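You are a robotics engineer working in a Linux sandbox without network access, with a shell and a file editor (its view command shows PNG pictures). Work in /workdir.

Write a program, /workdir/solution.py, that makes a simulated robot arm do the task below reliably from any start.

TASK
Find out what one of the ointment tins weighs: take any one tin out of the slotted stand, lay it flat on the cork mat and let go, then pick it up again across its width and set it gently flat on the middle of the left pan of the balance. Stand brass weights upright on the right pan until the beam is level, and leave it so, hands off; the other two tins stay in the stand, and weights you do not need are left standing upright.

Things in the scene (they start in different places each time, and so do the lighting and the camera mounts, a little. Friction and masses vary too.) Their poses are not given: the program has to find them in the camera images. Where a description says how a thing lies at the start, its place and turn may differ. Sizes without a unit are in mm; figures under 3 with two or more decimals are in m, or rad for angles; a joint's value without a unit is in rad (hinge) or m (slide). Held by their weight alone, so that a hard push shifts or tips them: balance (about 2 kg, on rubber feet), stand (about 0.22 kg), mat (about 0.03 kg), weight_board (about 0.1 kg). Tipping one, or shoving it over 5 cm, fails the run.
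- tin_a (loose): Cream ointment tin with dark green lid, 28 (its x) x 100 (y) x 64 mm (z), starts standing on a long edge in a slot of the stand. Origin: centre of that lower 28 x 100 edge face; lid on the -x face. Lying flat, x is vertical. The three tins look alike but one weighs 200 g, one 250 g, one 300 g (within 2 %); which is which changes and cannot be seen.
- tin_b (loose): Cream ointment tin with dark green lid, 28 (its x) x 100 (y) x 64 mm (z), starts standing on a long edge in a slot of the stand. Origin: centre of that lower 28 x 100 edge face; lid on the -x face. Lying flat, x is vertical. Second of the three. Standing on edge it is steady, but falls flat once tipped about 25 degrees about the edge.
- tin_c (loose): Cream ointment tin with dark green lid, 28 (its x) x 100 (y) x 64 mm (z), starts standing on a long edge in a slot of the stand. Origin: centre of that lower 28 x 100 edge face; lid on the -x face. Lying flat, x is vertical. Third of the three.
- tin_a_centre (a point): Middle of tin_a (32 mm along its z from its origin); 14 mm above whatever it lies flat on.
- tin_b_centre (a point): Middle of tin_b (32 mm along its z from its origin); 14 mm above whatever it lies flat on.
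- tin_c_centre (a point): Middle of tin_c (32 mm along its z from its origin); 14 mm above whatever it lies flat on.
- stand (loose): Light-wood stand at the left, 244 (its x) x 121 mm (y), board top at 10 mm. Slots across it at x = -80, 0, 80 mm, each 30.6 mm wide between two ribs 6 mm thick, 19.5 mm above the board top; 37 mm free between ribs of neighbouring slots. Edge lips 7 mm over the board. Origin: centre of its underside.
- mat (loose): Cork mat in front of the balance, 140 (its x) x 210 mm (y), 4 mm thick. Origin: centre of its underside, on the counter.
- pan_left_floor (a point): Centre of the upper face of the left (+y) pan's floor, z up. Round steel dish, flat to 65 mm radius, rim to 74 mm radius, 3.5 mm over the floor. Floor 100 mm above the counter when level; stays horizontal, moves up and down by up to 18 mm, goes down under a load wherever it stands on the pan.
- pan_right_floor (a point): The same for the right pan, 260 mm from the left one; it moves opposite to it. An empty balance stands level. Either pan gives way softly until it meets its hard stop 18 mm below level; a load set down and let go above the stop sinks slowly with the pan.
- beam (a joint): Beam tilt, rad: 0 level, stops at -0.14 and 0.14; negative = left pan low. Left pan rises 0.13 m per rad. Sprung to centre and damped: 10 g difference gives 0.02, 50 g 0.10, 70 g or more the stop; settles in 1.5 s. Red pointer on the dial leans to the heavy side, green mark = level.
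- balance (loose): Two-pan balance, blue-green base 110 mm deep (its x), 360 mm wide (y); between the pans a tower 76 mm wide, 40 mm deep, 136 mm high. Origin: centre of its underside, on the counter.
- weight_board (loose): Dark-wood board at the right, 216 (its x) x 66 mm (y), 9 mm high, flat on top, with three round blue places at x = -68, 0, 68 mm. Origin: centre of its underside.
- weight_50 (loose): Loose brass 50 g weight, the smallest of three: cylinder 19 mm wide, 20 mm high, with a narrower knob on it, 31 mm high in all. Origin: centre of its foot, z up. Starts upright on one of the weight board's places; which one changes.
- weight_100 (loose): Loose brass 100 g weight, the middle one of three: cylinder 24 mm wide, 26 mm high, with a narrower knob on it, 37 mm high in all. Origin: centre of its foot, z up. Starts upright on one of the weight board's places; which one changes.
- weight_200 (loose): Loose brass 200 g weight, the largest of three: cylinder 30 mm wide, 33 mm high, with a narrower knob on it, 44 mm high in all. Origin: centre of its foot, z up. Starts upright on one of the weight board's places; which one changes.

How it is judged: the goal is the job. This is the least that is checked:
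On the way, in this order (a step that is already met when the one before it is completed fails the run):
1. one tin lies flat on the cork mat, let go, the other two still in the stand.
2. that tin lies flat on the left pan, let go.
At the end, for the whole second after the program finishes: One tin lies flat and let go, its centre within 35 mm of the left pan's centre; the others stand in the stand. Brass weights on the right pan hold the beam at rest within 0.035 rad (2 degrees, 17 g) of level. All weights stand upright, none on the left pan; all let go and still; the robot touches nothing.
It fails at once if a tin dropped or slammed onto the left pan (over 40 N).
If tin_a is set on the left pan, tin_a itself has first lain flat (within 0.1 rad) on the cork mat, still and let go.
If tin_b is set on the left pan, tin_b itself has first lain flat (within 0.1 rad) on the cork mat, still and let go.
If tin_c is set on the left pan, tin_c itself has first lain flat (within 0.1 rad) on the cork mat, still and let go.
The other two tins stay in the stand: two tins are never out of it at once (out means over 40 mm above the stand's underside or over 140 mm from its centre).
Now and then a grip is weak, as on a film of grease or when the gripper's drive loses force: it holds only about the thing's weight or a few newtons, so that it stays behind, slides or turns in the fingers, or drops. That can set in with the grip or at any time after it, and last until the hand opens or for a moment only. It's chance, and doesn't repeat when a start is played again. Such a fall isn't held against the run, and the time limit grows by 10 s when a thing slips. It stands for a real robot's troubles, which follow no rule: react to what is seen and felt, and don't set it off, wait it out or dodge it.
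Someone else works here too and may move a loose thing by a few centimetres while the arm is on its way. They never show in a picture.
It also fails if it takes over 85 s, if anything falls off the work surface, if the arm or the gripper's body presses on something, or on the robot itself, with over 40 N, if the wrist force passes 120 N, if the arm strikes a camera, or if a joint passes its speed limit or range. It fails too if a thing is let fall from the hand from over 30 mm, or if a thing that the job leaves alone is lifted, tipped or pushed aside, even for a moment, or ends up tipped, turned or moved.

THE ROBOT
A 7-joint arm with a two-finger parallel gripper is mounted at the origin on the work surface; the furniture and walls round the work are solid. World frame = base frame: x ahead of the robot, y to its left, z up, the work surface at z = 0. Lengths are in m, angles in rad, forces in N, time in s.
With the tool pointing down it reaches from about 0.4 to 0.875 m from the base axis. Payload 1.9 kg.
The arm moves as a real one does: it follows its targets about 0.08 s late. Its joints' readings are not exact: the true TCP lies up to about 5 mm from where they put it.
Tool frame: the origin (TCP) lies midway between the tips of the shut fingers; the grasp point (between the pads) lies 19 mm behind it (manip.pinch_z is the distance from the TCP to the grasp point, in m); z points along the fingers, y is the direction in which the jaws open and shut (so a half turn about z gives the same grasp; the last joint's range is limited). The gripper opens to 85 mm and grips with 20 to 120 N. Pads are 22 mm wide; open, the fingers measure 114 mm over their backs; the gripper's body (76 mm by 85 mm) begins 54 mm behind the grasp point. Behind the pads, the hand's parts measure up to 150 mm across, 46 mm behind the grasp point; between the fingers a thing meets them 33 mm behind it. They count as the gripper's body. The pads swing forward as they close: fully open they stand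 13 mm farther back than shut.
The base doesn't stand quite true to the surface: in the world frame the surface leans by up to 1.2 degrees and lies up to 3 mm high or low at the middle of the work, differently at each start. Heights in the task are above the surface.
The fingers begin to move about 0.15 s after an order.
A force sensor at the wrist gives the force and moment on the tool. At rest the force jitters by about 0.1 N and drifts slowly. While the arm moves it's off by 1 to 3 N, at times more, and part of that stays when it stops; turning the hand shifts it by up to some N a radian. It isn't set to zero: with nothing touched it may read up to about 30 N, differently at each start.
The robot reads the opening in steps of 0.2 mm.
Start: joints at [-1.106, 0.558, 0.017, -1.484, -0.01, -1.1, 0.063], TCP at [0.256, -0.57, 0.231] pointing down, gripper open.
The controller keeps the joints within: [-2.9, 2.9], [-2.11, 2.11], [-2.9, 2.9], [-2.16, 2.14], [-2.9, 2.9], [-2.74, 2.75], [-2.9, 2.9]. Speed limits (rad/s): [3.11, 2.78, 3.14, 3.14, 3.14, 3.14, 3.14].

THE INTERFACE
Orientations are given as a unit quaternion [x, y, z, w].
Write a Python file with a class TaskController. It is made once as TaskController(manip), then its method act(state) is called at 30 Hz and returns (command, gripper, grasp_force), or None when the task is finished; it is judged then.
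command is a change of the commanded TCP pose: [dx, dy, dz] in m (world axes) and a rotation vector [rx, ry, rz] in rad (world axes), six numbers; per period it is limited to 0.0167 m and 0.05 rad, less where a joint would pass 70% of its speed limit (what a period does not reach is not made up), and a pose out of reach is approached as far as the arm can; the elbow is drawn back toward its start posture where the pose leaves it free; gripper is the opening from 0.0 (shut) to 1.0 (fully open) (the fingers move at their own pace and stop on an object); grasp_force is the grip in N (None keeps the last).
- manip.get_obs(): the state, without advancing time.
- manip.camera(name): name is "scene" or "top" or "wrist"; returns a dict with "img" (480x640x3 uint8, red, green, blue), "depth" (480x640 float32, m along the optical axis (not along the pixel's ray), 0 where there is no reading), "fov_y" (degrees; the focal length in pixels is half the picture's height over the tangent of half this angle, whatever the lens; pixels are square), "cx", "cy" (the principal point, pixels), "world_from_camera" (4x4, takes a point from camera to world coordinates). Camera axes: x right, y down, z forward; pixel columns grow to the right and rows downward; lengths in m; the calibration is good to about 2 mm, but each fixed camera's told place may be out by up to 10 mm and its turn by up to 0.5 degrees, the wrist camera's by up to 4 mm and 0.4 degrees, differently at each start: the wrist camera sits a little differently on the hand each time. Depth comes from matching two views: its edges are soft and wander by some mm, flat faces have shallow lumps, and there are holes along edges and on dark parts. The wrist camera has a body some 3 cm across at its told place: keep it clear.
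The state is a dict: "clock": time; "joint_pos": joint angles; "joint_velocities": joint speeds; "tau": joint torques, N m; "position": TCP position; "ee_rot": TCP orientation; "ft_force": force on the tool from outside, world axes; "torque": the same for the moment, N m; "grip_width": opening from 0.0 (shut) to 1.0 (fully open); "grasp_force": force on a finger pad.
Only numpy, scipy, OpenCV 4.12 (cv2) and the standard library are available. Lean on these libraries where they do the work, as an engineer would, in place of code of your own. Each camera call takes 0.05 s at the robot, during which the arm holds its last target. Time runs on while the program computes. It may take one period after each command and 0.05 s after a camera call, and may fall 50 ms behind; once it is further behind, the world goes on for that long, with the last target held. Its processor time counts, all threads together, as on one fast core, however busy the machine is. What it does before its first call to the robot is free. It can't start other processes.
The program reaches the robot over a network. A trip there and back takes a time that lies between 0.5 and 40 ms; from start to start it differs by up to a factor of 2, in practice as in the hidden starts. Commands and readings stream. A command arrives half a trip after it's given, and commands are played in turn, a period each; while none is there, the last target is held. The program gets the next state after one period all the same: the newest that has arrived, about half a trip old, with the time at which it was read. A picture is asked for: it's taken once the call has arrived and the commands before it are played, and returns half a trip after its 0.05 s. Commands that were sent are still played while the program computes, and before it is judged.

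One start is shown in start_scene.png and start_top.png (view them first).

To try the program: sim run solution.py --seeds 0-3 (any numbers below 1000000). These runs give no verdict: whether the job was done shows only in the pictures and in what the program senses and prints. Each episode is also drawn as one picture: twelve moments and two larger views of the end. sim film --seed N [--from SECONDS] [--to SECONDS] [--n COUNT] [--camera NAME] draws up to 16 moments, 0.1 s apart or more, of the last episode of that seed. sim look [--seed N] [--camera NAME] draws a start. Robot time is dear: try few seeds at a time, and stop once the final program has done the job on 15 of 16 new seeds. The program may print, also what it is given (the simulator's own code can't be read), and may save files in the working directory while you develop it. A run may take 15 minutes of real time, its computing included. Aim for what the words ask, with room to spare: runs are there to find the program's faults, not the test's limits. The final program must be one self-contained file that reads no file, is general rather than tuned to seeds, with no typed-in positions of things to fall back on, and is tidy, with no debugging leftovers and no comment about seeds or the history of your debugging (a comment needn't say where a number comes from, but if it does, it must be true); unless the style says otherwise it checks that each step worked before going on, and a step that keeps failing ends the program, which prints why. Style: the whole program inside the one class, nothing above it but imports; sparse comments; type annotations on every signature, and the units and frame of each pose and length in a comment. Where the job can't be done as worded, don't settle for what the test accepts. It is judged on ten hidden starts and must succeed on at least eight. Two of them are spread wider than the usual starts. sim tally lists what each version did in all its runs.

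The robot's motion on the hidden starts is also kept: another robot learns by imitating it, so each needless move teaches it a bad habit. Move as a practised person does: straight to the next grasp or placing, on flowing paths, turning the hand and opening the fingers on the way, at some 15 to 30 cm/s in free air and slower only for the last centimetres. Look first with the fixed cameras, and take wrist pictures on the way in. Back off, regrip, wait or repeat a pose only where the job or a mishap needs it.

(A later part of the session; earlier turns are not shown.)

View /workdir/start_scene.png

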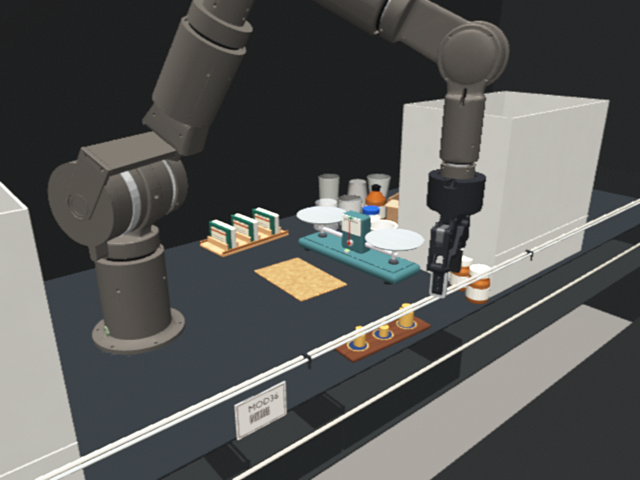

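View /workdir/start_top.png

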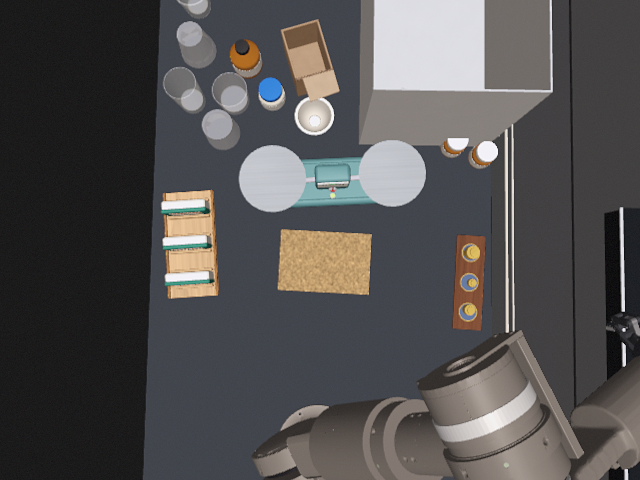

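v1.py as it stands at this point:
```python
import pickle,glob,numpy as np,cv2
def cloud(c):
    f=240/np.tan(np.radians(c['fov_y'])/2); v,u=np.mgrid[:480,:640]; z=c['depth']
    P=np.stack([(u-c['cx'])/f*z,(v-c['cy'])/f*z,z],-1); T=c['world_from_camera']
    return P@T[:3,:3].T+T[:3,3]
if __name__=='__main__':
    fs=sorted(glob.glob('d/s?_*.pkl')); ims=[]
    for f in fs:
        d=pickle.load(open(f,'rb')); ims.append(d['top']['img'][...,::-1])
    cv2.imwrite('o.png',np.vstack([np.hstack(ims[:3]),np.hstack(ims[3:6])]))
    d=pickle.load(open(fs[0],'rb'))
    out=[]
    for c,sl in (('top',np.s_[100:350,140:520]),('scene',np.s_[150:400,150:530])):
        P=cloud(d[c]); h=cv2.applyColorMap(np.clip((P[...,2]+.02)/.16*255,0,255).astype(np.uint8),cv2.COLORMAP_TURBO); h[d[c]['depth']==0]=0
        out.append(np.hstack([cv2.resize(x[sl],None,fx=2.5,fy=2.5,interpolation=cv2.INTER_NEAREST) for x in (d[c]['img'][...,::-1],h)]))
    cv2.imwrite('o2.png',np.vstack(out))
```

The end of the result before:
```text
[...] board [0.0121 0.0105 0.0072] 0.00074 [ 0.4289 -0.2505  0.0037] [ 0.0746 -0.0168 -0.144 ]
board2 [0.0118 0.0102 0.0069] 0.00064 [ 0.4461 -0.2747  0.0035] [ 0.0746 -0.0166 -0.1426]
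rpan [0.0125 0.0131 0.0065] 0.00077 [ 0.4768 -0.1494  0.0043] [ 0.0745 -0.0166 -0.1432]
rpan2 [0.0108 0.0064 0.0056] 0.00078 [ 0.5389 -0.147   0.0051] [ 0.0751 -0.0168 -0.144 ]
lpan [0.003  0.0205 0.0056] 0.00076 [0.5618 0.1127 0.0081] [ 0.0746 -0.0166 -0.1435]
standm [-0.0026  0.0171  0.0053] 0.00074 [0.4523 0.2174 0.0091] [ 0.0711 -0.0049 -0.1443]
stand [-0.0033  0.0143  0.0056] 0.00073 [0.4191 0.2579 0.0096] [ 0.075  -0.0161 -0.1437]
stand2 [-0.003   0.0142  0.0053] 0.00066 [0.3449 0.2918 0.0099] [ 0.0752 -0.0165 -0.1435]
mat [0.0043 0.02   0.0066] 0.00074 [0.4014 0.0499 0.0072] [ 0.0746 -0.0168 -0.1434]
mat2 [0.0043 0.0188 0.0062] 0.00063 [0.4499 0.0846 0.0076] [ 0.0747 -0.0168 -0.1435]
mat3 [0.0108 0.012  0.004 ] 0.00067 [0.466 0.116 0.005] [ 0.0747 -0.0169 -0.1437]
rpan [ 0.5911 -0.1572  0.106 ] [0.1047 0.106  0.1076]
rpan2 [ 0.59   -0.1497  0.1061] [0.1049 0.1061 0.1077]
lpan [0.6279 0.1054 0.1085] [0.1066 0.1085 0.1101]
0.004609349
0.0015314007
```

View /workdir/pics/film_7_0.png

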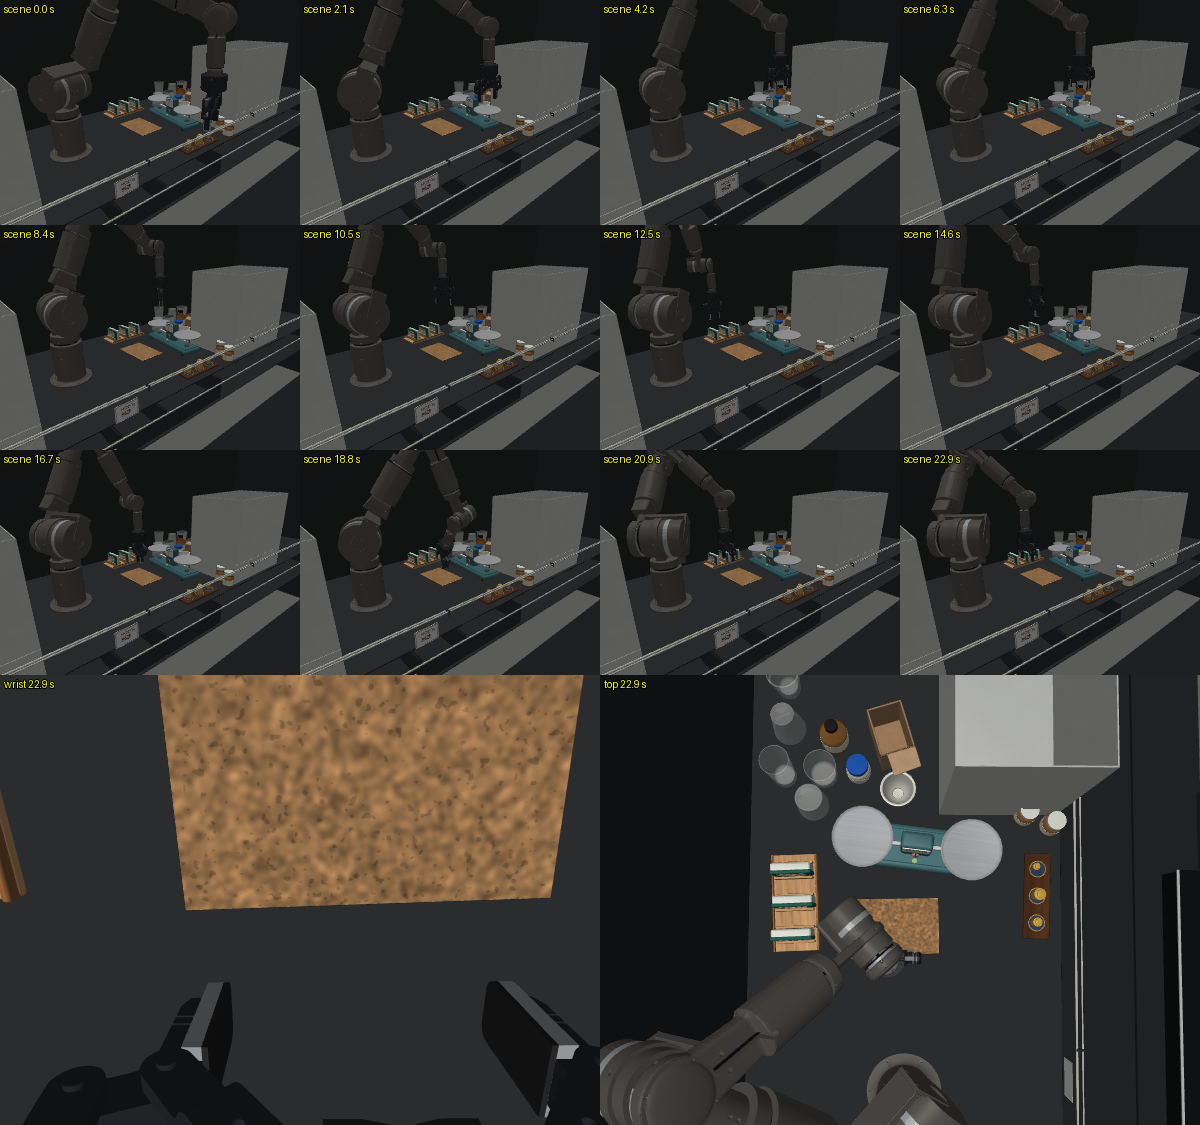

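```bash
cd /workdir; cat > kin.py <<'E'
from v1 import *
from scipy.spatial.transform import Rotation as R
from scipy.optimize import least_squares
np.set_printoptions(precision=4,suppress=True,linewidth=200)
log,p=pickle.load(open('d/ex.pkl','rb'))
Q=np.array([l[0]['joint_pos'] for l in log]); X=np.array([l[0]['position'] for l in log])
ax=[(0,0,1),(0,1,0),(0,0,1),(0,-1,0),(0,0,1),(0,-1,0),(0,0,1)]
def fk(x,q):
    r=R.identity(len(q)); pos=np.zeros((len(q),3)); o=x.reshape(8,3)
    for i in range(7):
        pos+=r.apply(o[i]); r=r*R.from_rotvec(np.outer(q[:,i],ax[i]))
    return pos+r.apply(o[7]),r*R.from_euler('z',np.pi)
s=least_squares(lambda x:np.r_[(fk(x,Q)[0]-X).ravel(),1e-3*x],np.zeros(24)); print(s.x.reshape(8,3),np.abs(s.fun).max())
x=s.x; q0=Q[0]
def down(yaw,tx=0,ty=0): return R.from_euler('z',yaw,degrees=True)*R.from_euler('xy',[tx,ty],degrees=True)*R.from_euler('x',np.pi)
def ik(p,r):
    def f(q):
        a,b=fk(x,q[None]); return np.r_[a[0]-p,.3*(b[0]*r.inv()).as_rotvec(),.02*q[2]]
    return least_squares(f,[0,.5,0,-2,0,-.6,0]).x
for px in (.39,.42,.45):
  for py in (-.03,.07):
    for yaw in (-15,0,15,30,45):
        print(px,py,yaw,[ (t,ik([px,py,.035],down(yaw,t)).round(2)[[3,4,5]].tolist()) for t in (0,35,-35)])
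fs=sorted(glob.glob('d/s?_*.pkl')); ims=[pickle.load(open(f,'rb'))['wrist']['img'][290:480,140:640,::-1] for f in fs]
cv2.imwrite('o.png',cv2.resize(np.vstack([np.hstack(ims[i:i+2]) for i in (0,2,4)]),None,fx=1.8,fy=1.8,interpolation=cv2.INTER_NEAREST))
E
python3 kin.py
```

View /workdir/o.png

```text
[[-0.     -0.      0.1507]
 [ 0.      0.045   0.1507]
 [-0.      0.045   0.2549]
 [ 0.     -0.0349  0.2549]
 [-0.     -0.0349  0.1978]
 [ 0.     -0.027   0.1978]
 [-0.     -0.027   0.1612]
 [ 0.      0.      0.1612]] 0.00025490990654745087
0.39 -0.03 -15 [(0, [-2.28, 0.0, -0.31]), (35, [-2.15, 0.97, -0.74]), (-35, [-2.19, -0.74, -0.75])]
0.39 -0.03 0 [(0, [-2.28, 0.0, -0.31]), (35, [-2.05, 0.77, -0.83]), (-35, [-2.33, -1.05, -0.66])]
0.39 -0.03 15 [(0, [-2.28, -0.0, -0.31]), (35, [-1.96, 0.61, -0.92]), (-35, [-2.47, -1.48, -0.61])]
0.39 -0.03 30 [(0, [-2.28, 0.0, -0.31]), (35, [-1.89, 0.47, -1.01]), (-35, [-2.32, 0.26, 0.05])]
0.39 -0.03 45 [(0, [-2.28, 0.0, -0.31]), (35, [-1.83, 0.34, -1.07]), (-35, [-2.44, 1.17, 0.61])]
0.39 0.07 -15 [(0, [-2.26, 0.0, -0.32]), (35, [-2.24, 1.22, -0.65]), (-35, [-2.06, -0.53, -0.86])]
0.39 0.07 0 [(0, [-2.26, 0.0, -0.32]), (35, [-2.13, 0.96, -0.74]), (-35, [-2.18, -0.75, -0.76])]
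0.39 0.07 15 [(0, [-2.26, 0.0, -0.32]), (35, [-2.04, 0.76, -0.84]), (-35, [-2.32, -1.06, -0.66])]
0.39 0.07 30 [(0, [-2.26, 0.0, -0.32]), (35, [-1.95, 0.6, -0.93]), (-35, [-2.46, -1.48, -0.61])]
0.39 0.07 45 [(0, [-2.26, 0.0, -0.32]), (35, [-1.87, 0.46, -1.02]), (-35, [-2.57, -1.97, -0.65])]
0.42 -0.03 -15 [(0, [-2.2, 0.0, -0.36]), (35, [-2.08, 0.95, -0.76]), (-35, [-2.11, -0.72, -0.79])]
0.42 -0.03 0 [(0, [-2.2, 0.0, -0.36]), (35, [-1.98, 0.76, -0.86]), (-35, [-2.25, -1.01, -0.68])]
0.42 -0.03 15 [(0, [-2.2, -0.0, -0.36]), (35, [-1.89, 0.6, -0.96]), (-35, [-2.39, -1.41, -0.62])]
0.42 -0.03 30 [(0, [-2.2, 0.0, -0.36]), (35, [-1.81, 0.46, -1.05]), (-35, [-2.27, 0.12, 0.02])]
0.42 -0.03 45 [(0, [-2.2, 0.0, -0.36]), (35, [-1.75, 0.34, -1.12]), (-35, [-2.37, 1.24, 0.58])]
0.42 0.07 -15 [(0, [-2.19, -0.0, -0.37]), (35, [-2.17, 1.18, -0.67]), (-35, [-1.99, -0.53, -0.9])]
0.42 0.07 0 [(0, [-2.19, -0.0, -0.37]), (35, [-2.06, 0.93, -0.77]), (-35, [-2.11, -0.74, -0.79])]
0.42 0.07 15 [(0, [-2.19, -0.0, -0.37]), (35, [-1.96, 0.74, -0.88]), (-35, [-2.26, -1.03, -0.68])]
0.42 0.07 30 [(0, [-2.19, 0.0, -0.37]), (35, [-1.87, 0.58, -0.98]), (-35, [-2.4, -1.45, -0.62])]
0.42 0.07 45 [(0, [-2.19, 0.0, -0.37]), (35, [-1.79, 0.45, -1.07]), (-35, [-2.51, -1.94, -0.63])]
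0.45 -0.03 -15 [(0, [-2.12, 0.0, -0.41]), (35, [-2.01, 0.93, -0.78]), (-35, [-2.03, -0.7, -0.83])]
0.45 -0.03 0 [(0, [-2.12, 0.0, -0.41]), (35, [-1.91, 0.75, -0.89]), (-35, [-2.18, -0.97, -0.71])]
0.45 -0.03 15 [(0, [-2.12, -0.0, -0.41]), (35, [-1.81, 0.59, -1.0]), (-35, [-2.32, -1.35, -0.63])]
0.45 -0.03 30 [(0, [-2.12, 0.0, -0.41]), (35, [-1.73, 0.46, -1.09]), (-35, [-2.21, -0.04, -0.01])]
0.45 -0.03 45 [(0, [-2.12, 0.0, -0.41]), (35, [-1.66, 0.34, -1.17]), (-35, [-2.3, 1.31, 0.55])]
0.45 0.07 -15 [(0, [-2.11, 0.0, -0.42]), (35, [-2.1, 1.13, -0.69]), (-35, [-1.91, -0.53, -0.94])]
0.45 0.07 0 [(0, [-2.11, -0.0, -0.42]), (35, [-1.99, 0.9, -0.8]), (-35, [-2.04, -0.73, -0.82])]
0.45 0.07 15 [(0, [-2.11, -0.0, -0.42]), (35, [-1.88, 0.72, -0.91]), (-35, [-2.19, -1.01, -0.7])]
0.45 0.07 30 [(0, [-2.11, -0.0, -0.42]), (35, [-1.79, 0.57, -1.02]), (-35, [-2.33, -1.41, -0.62])]
0.45 0.07 45 [(0, [-2.11, -0.0, -0.42]), (35, [-1.7, 0.44, -1.11]), (-35, [-2.45, -1.89, -0.61])]
```

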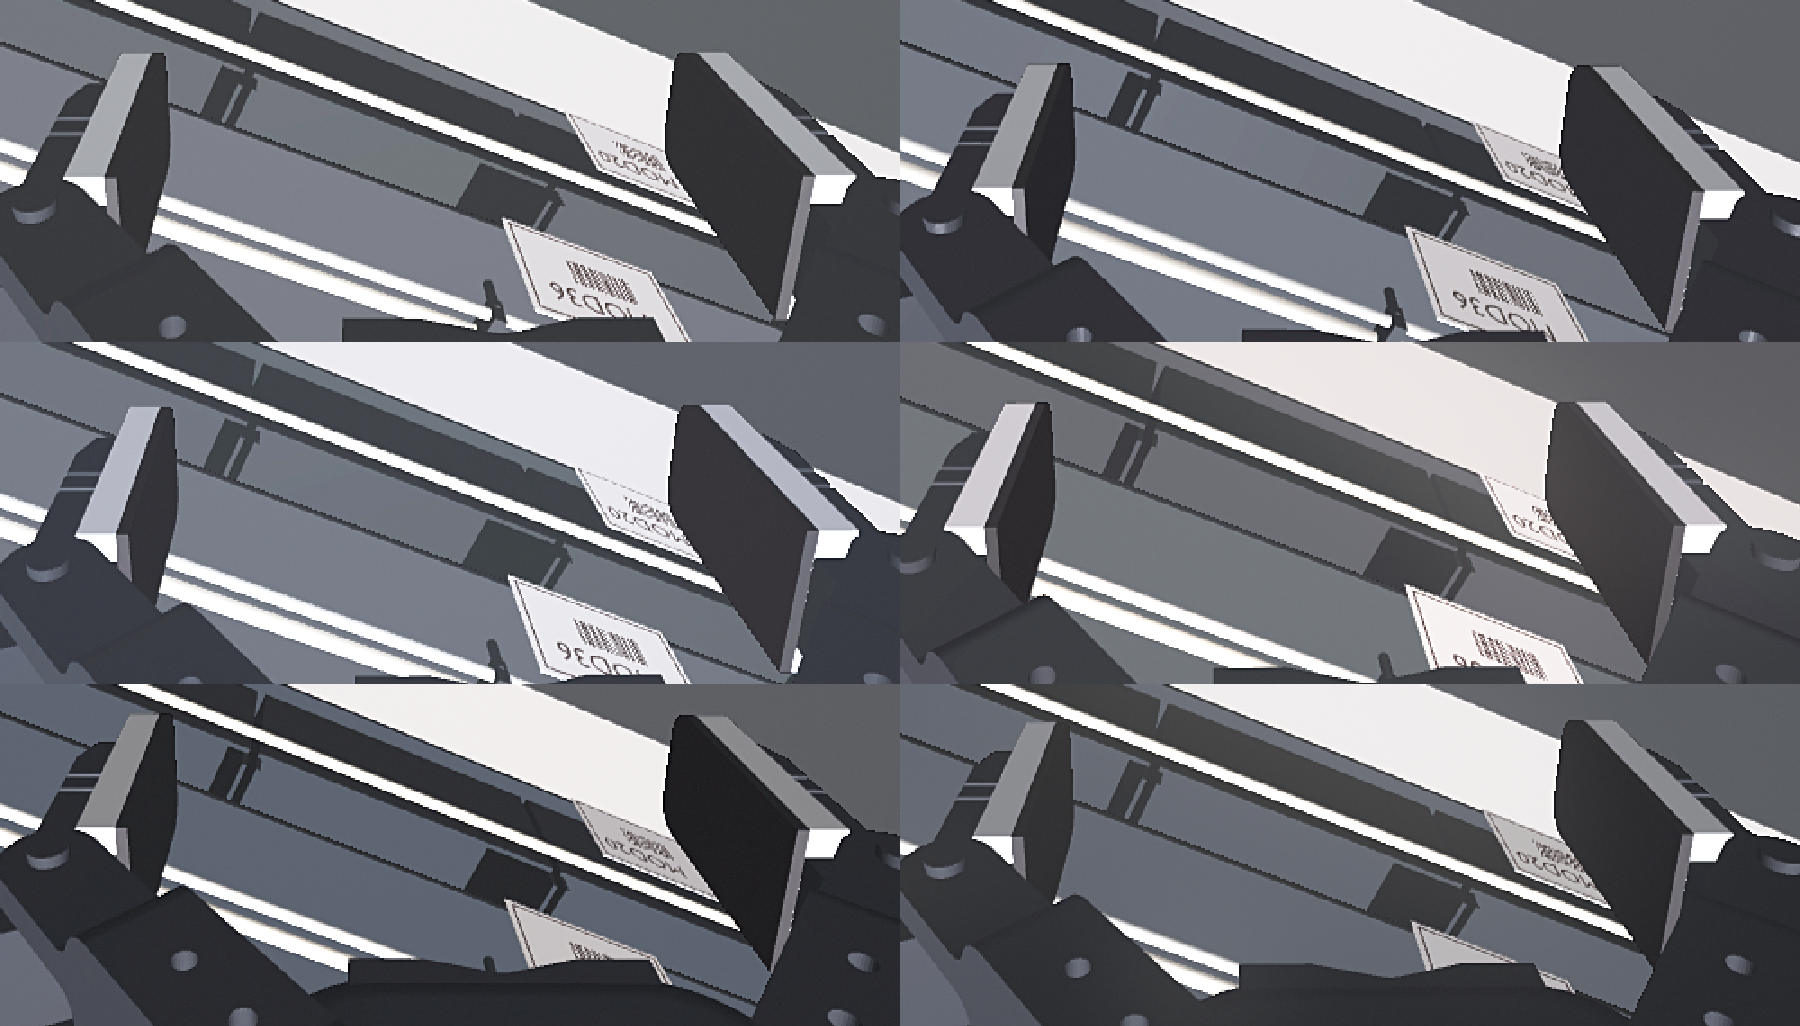

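```bash
cd /workdir; cat > cal.py <<'E'
from v1 import *
from scipy.spatial.transform import Rotation as R
import time
np.set_printoptions(precision=2,suppress=True,linewidth=200)
def cal(c,st):
    Rt=R.from_quat(st['ee_rot']).as_matrix(); T=c['world_from_camera']
    Rc=Rt.T@T[:3,:3]; pc=Rt.T@(T[:3,3]-st['position']); f=240/np.tan(np.radians(c['fov_y'])/2)
    g=np.log(cv2.GaussianBlur(c['img'].max(2).astype(np.float32),(0,0),1)+10)
    s=np.linspace(0,1,8)[:,None]; pts=[];out=[]
    for y in (-.0425,.0425):
        for a,b,n in (((-.007,y,-.013),(.007,y,-.013),(0,0,1)),((.011,y,-.017),(.011,y,-.04),(1,0,0)),((-.011,y,-.017),(-.011,y,-.03),(-1,0,0))):
            pts.append(np.array(a)+s*(np.array(b)-a)); out.append(np.tile(n,(8,1)))
    pts=np.vstack(pts); out=np.vstack(out)*.0012
    best=np.zeros(3)
    for step,n in ((.001,6),(.00025,4)):
        G=best+np.stack(np.meshgrid(*[np.arange(-n,n+1)*step]*3),-1).reshape(-1,1,3)
        def look(p):
            q=((p-pc-G)@Rc).astype(np.float32)
            return cv2.remap(g,(q[...,0]/q[...,2]*f+c['cx']).astype(np.float32),(q[...,1]/q[...,2]*f+c['cy']).astype(np.float32),cv2.INTER_LINEAR,borderMode=cv2.BORDER_REPLICATE)
        sc=np.sqrt(np.maximum(look(pts+out)-look(pts-out),0)).mean(1); best=G[sc.argmax(),0]
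    P=(cloud(c)-st['position'])@Rt+best; ok=c['depth']>0
    r=[np.median(P[ok&(abs(P[...,0])<.006)&(abs(P[...,1]-y)<.006)&(abs(P[...,2]+.025)<.008)],0)*1000 for y in (-.0425,.0425)]
    print(best*1000,sc.max().round(2),(pc+best)*1000,r)
    im=c['img'][...,::-1].copy(); q=(pts-pc-best)@Rc
    for a in q: im[int(round(a[1]/a[2]*f+c['cy'])),int(round(a[0]/a[2]*f+c['cx']))]=(0,0,255)
    return im[300:480,170:640]
ims=[]
for fn in sorted(glob.glob('d/s?_*.pkl')):
    d=pickle.load(open(fn,'rb')); t=time.time(); ims.append(cal(d['wrist'],d['st']))
log,p=pickle.load(open('d/ex.pkl','rb'))
for k in ('w0','board','rpan','stand'): cal(p[k],p[k]['after'])
cv2.imwrite('o.png',cv2.resize(np.vstack(ims[:2]),None,fx=3,fy=3,interpolation=cv2.INTER_NEAREST))
E
python3 cal.py
```

View /workdir/o.png

```text
[-1.5  -1.75  4.25] 0.8 [  73.03  -18.51 -140.11] [array([  0.36, -42.53, -27.26]), array([  0.12,  42.78, -25.35])]
[ 1.75 -2.25  2.5 ] 0.82 [  76.28  -18.98 -141.78] [array([  0.25, -42.58, -26.81]), array([  0.45,  42.76, -25.49])]
[ 1.   -3.    3.25] 0.76 [  75.62  -19.77 -140.21] [array([ -0.01, -42.47, -27.06]), array([  0.45,  42.82, -26.17])]
[0.25 1.   3.5 ] 0.78 [  74.78  -15.76 -140.88] [array([  0.22, -42.55, -26.03]), array([  0.07,  42.37, -25.71])]
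[-4.  -2.5  1. ] 0.85 [  70.56  -19.25 -143.35] [array([  0.23, -42.71, -26.21]), array([  0.34,  43.39, -25.84])]
[-2.25 -1.75 -0.75] 0.75 [  72.27  -18.5  -145.09] [array([  0.36, -42.66, -26.26]), array([  0.18,  42.78, -25.97])]
[ 1.   -3.    3.25] 0.76 [  75.63  -19.74 -140.19] [array([  0.58, -42.6 , -26.24]), array([  0.28,  42.76, -25.97])]
[ 0.25 -2.5   3.75] 0.71 [  74.89  -19.34 -140.24] [array([  1.25, -42.04, -26.66]), array([  0.12,  43.13, -26.16])]
[ 0.75 -3.    3.  ] 0.93 [  75.23  -19.6  -140.21] [array([ -0.62, -42.36, -26.67]), array([ -0.18,  43.04, -25.72])]
[ 0.5  -3.75  3.25] 0.87 [  75.49  -19.82 -140.4 ] [array([  0.26, -42.5 , -26.19]), array([ -0.65,  42.99, -25.18])]
```

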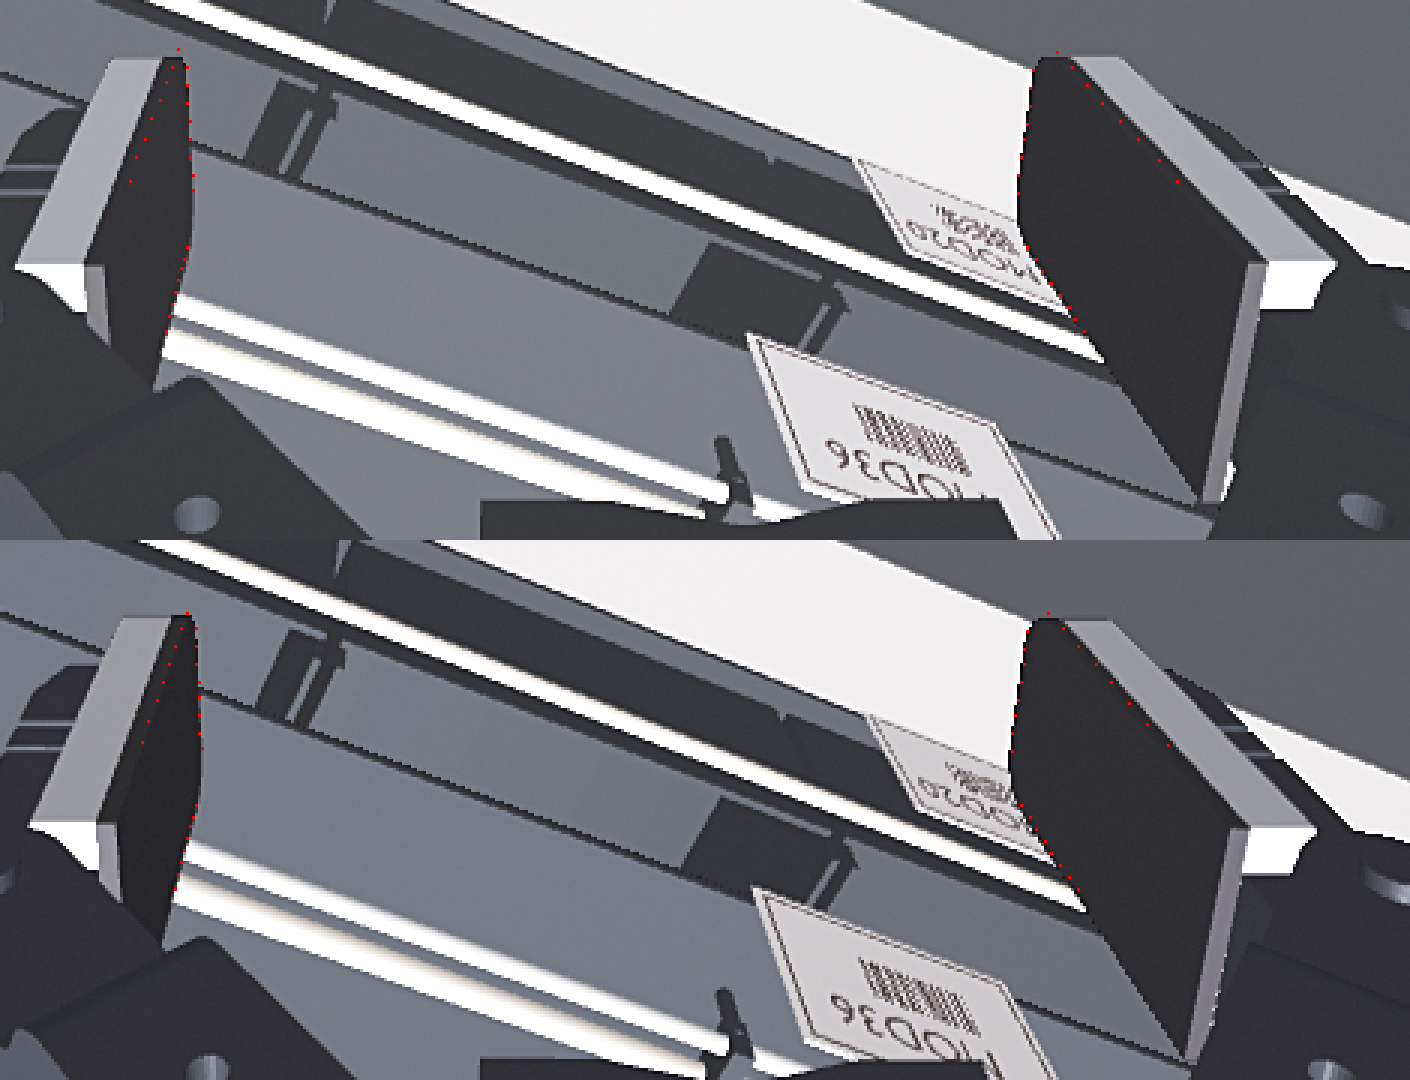

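```bash
cd /workdir; sed -i 's/((.011,y,-.017),(.011,y,-.04),(1,0,0))/((.011,y*1.035,-.017),(.011,y*1.035,-.045),(0,np.sign(y),0))/; s/for y in (-.0425,.0425):$/for y in (-.0426,.0426):/' cal.py; python3 cal.py
cat > v5.py <<'E'
from v1 import *
log,p=pickle.load(open('d/ex.pkl','rb'))
def s(k,pts):
    h=cv2.cvtColor(p[k]['img'],cv2.COLOR_RGB2HSV)
    print(k,{n:h[v,u].tolist() for n,(u,v) in pts.items()})
s('board2',dict(knob=(255,180),side=(135,172),wood=(200,110),blue=(140,145),ctr=(300,300),teal=(50,420)))
s('stand2',dict(lid=(298,250),cream=(330,250),wood=(400,250),lidface=(470,180),lip=(400,137),label=(455,250)))
s('lpan',dict(pan=(330,150),teal=(550,110),tower=(580,190),mat=(400,380),glass=(100,20),side=(100,330)))
s('mat',dict(mat=(400,200),wood=(40,250)))
for fn in sorted(glob.glob('d/s?_*.pkl')):
    d=pickle.load(open(fn,'rb')); h=cv2.cvtColor(d['top']['img'],cv2.COLOR_RGB2HSV); print(h[350,220], h[...,2].max())
d=pickle.load(open(sorted(glob.glob('d/s?_*.pkl'))[3],'rb')); h=cv2.cvtColor(d['top']['img'],cv2.COLOR_RGB2HSV)[100:300,150:500]
H=cv2.applyColorMap(np.clip(h[...,0].astype(int)*7,0,255).astype(np.uint8),cv2.COLORMAP_TURBO); H[h[...,1]<50]=0
cv2.imwrite('o2.png',cv2.resize(np.vstack([np.hstack([d['top']['img'][100:300,150:500,::-1],H]),np.hstack([cv2.applyColorMap(h[...,i],cv2.COLORMAP_TURBO) for i in (1,2)])]),None,fx=2.5,fy=2.5,interpolation=cv2.INTER_NEAREST))
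E
python3 v5.py
```

View /workdir/o2.png

```text
[-0.75 -1.75  4.25] 0.95 [  73.78  -18.51 -140.11] [array([  0.35, -42.53, -27.26]), array([  0.04,  42.76, -25.32])]
[ 2.5  -2.25  2.25] 0.97 [  77.03  -18.98 -142.03] [array([  0.39, -42.59, -26.98]), array([  0.47,  42.72, -25.49])]
[ 1.75 -3.    2.75] 0.92 [  76.37  -19.77 -140.71] [array([  0.37, -42.48, -27.17]), array([  0.31,  42.83, -26.  ])]
[1.25 1.   3.25] 0.91 [  75.78  -15.76 -141.13] [array([  0.18, -42.58, -26.22]), array([ -0.15,  42.36, -25.74])]
[-3.  -2.5  1. ] 1.01 [  71.56  -19.25 -143.35] [array([  0.43, -42.7 , -26.21]), array([  0.64,  43.38, -25.84])]
[-1.25 -1.75 -0.5 ] 0.85 [  73.27  -18.5  -144.84] [array([  0.48, -42.66, -26.19]), array([  0.11,  42.79, -25.97])]
[ 1.75 -3.    2.75] 0.93 [  76.38  -19.74 -140.69] [array([  0.49, -42.62, -26.41]), array([  0.25,  42.77, -25.8 ])]
[ 1.75 -2.75  3.25] 0.86 [  76.39  -19.59 -140.74] [array([  1.17, -42.3 , -27.18]), array([  0.17,  42.92, -25.96])]
[ 1.75 -3.    3.  ] 1.03 [  76.23  -19.6  -140.21] [array([ -0.27, -42.39, -27.09]), array([ -0.32,  43.08, -25.78])]
[ 1.25 -3.75  3.  ] 0.99 [  76.24  -19.82 -140.65] [array([  0.58, -42.51, -26.34]), array([ -0.56,  43.02, -25.06])]
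board2 {'knob': [30, 87, 255], 'side': [21, 152, 184], 'wood': [11, 143, 180], 'blue': [110, 128, 217], 'ctr': [111, 34, 121], 'teal': [95, 111, 225]}
stand2 {'lid': [86, 173, 118], 'cream': [90, 1, 247], 'wood': [17, 107, 241], 'lidface': [86, 179, 54], 'lip': [13, 154, 186], 'label': [16, 29, 113]}
lpan {'pan': [111, 15, 224], 'teal': [96, 119, 124], 'tower': [96, 116, 138], 'mat': [15, 124, 226], 'glass': [124, 11, 168], 'side': [99, 28, 117]}
mat {'mat': [20, 102, 250], 'wood': [90, 5, 164]}
[114  16  81] 255
[114  16  82] 255
[128  13  79] 255
[102  15  83] 255
[110  29  78] 255
[108  18  70] 251
```

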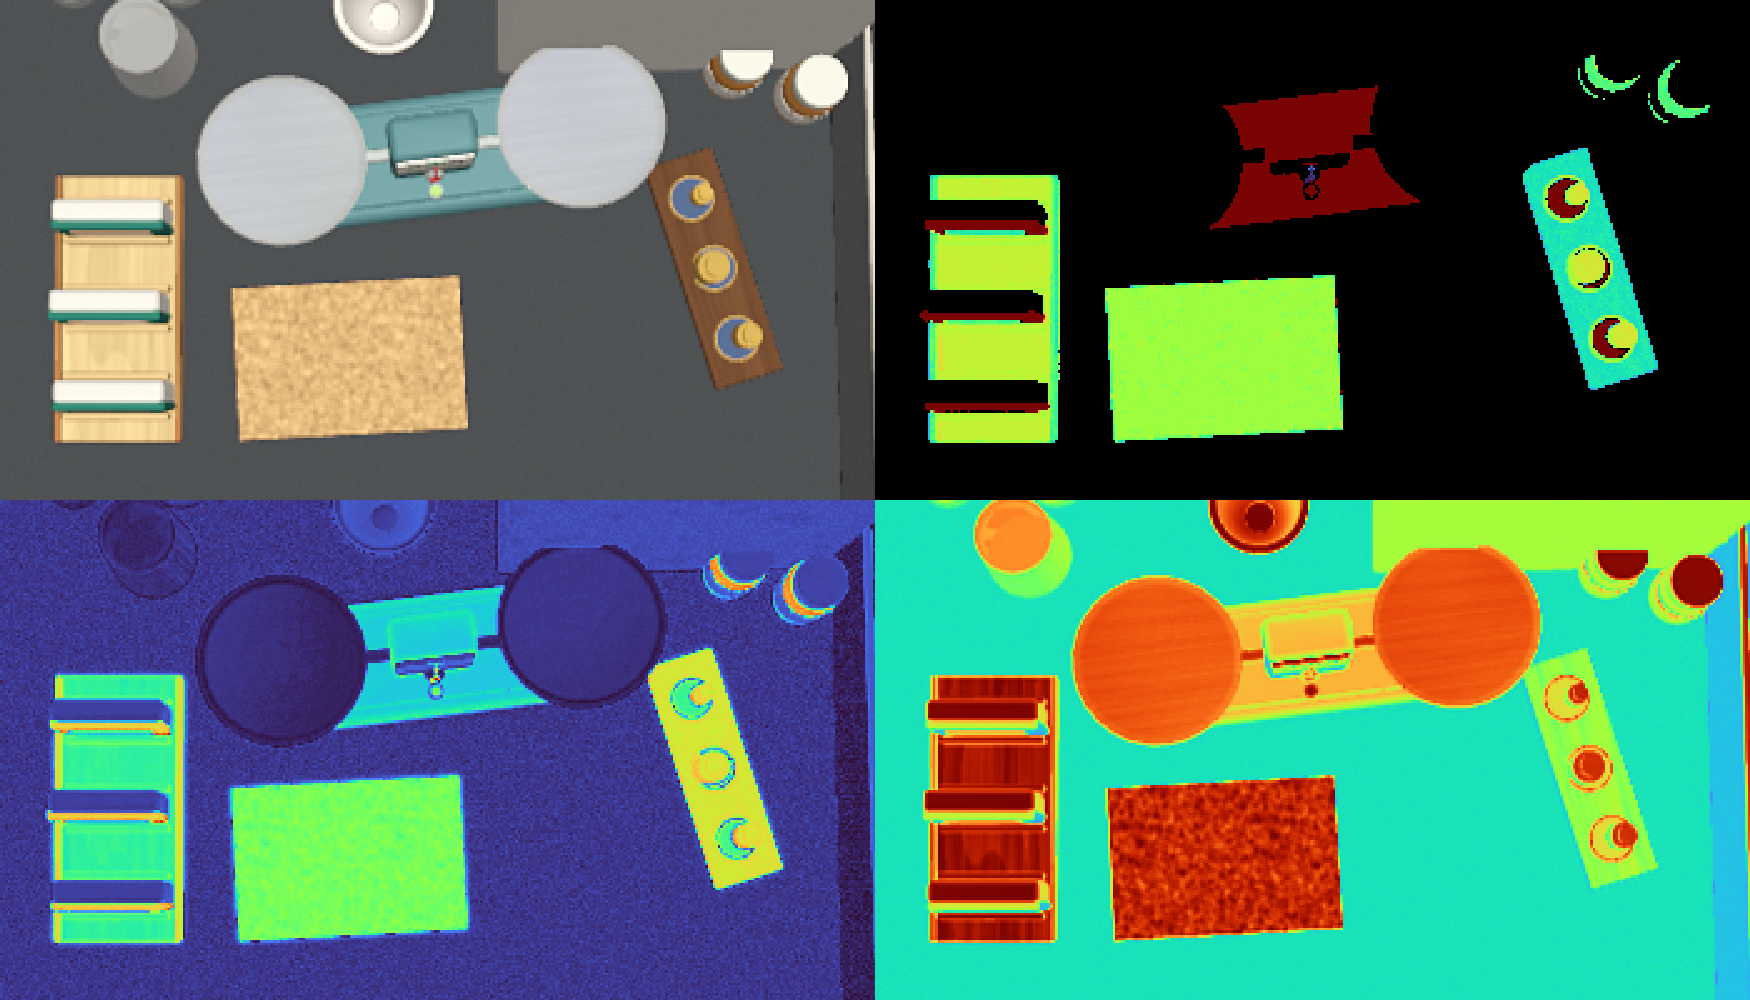

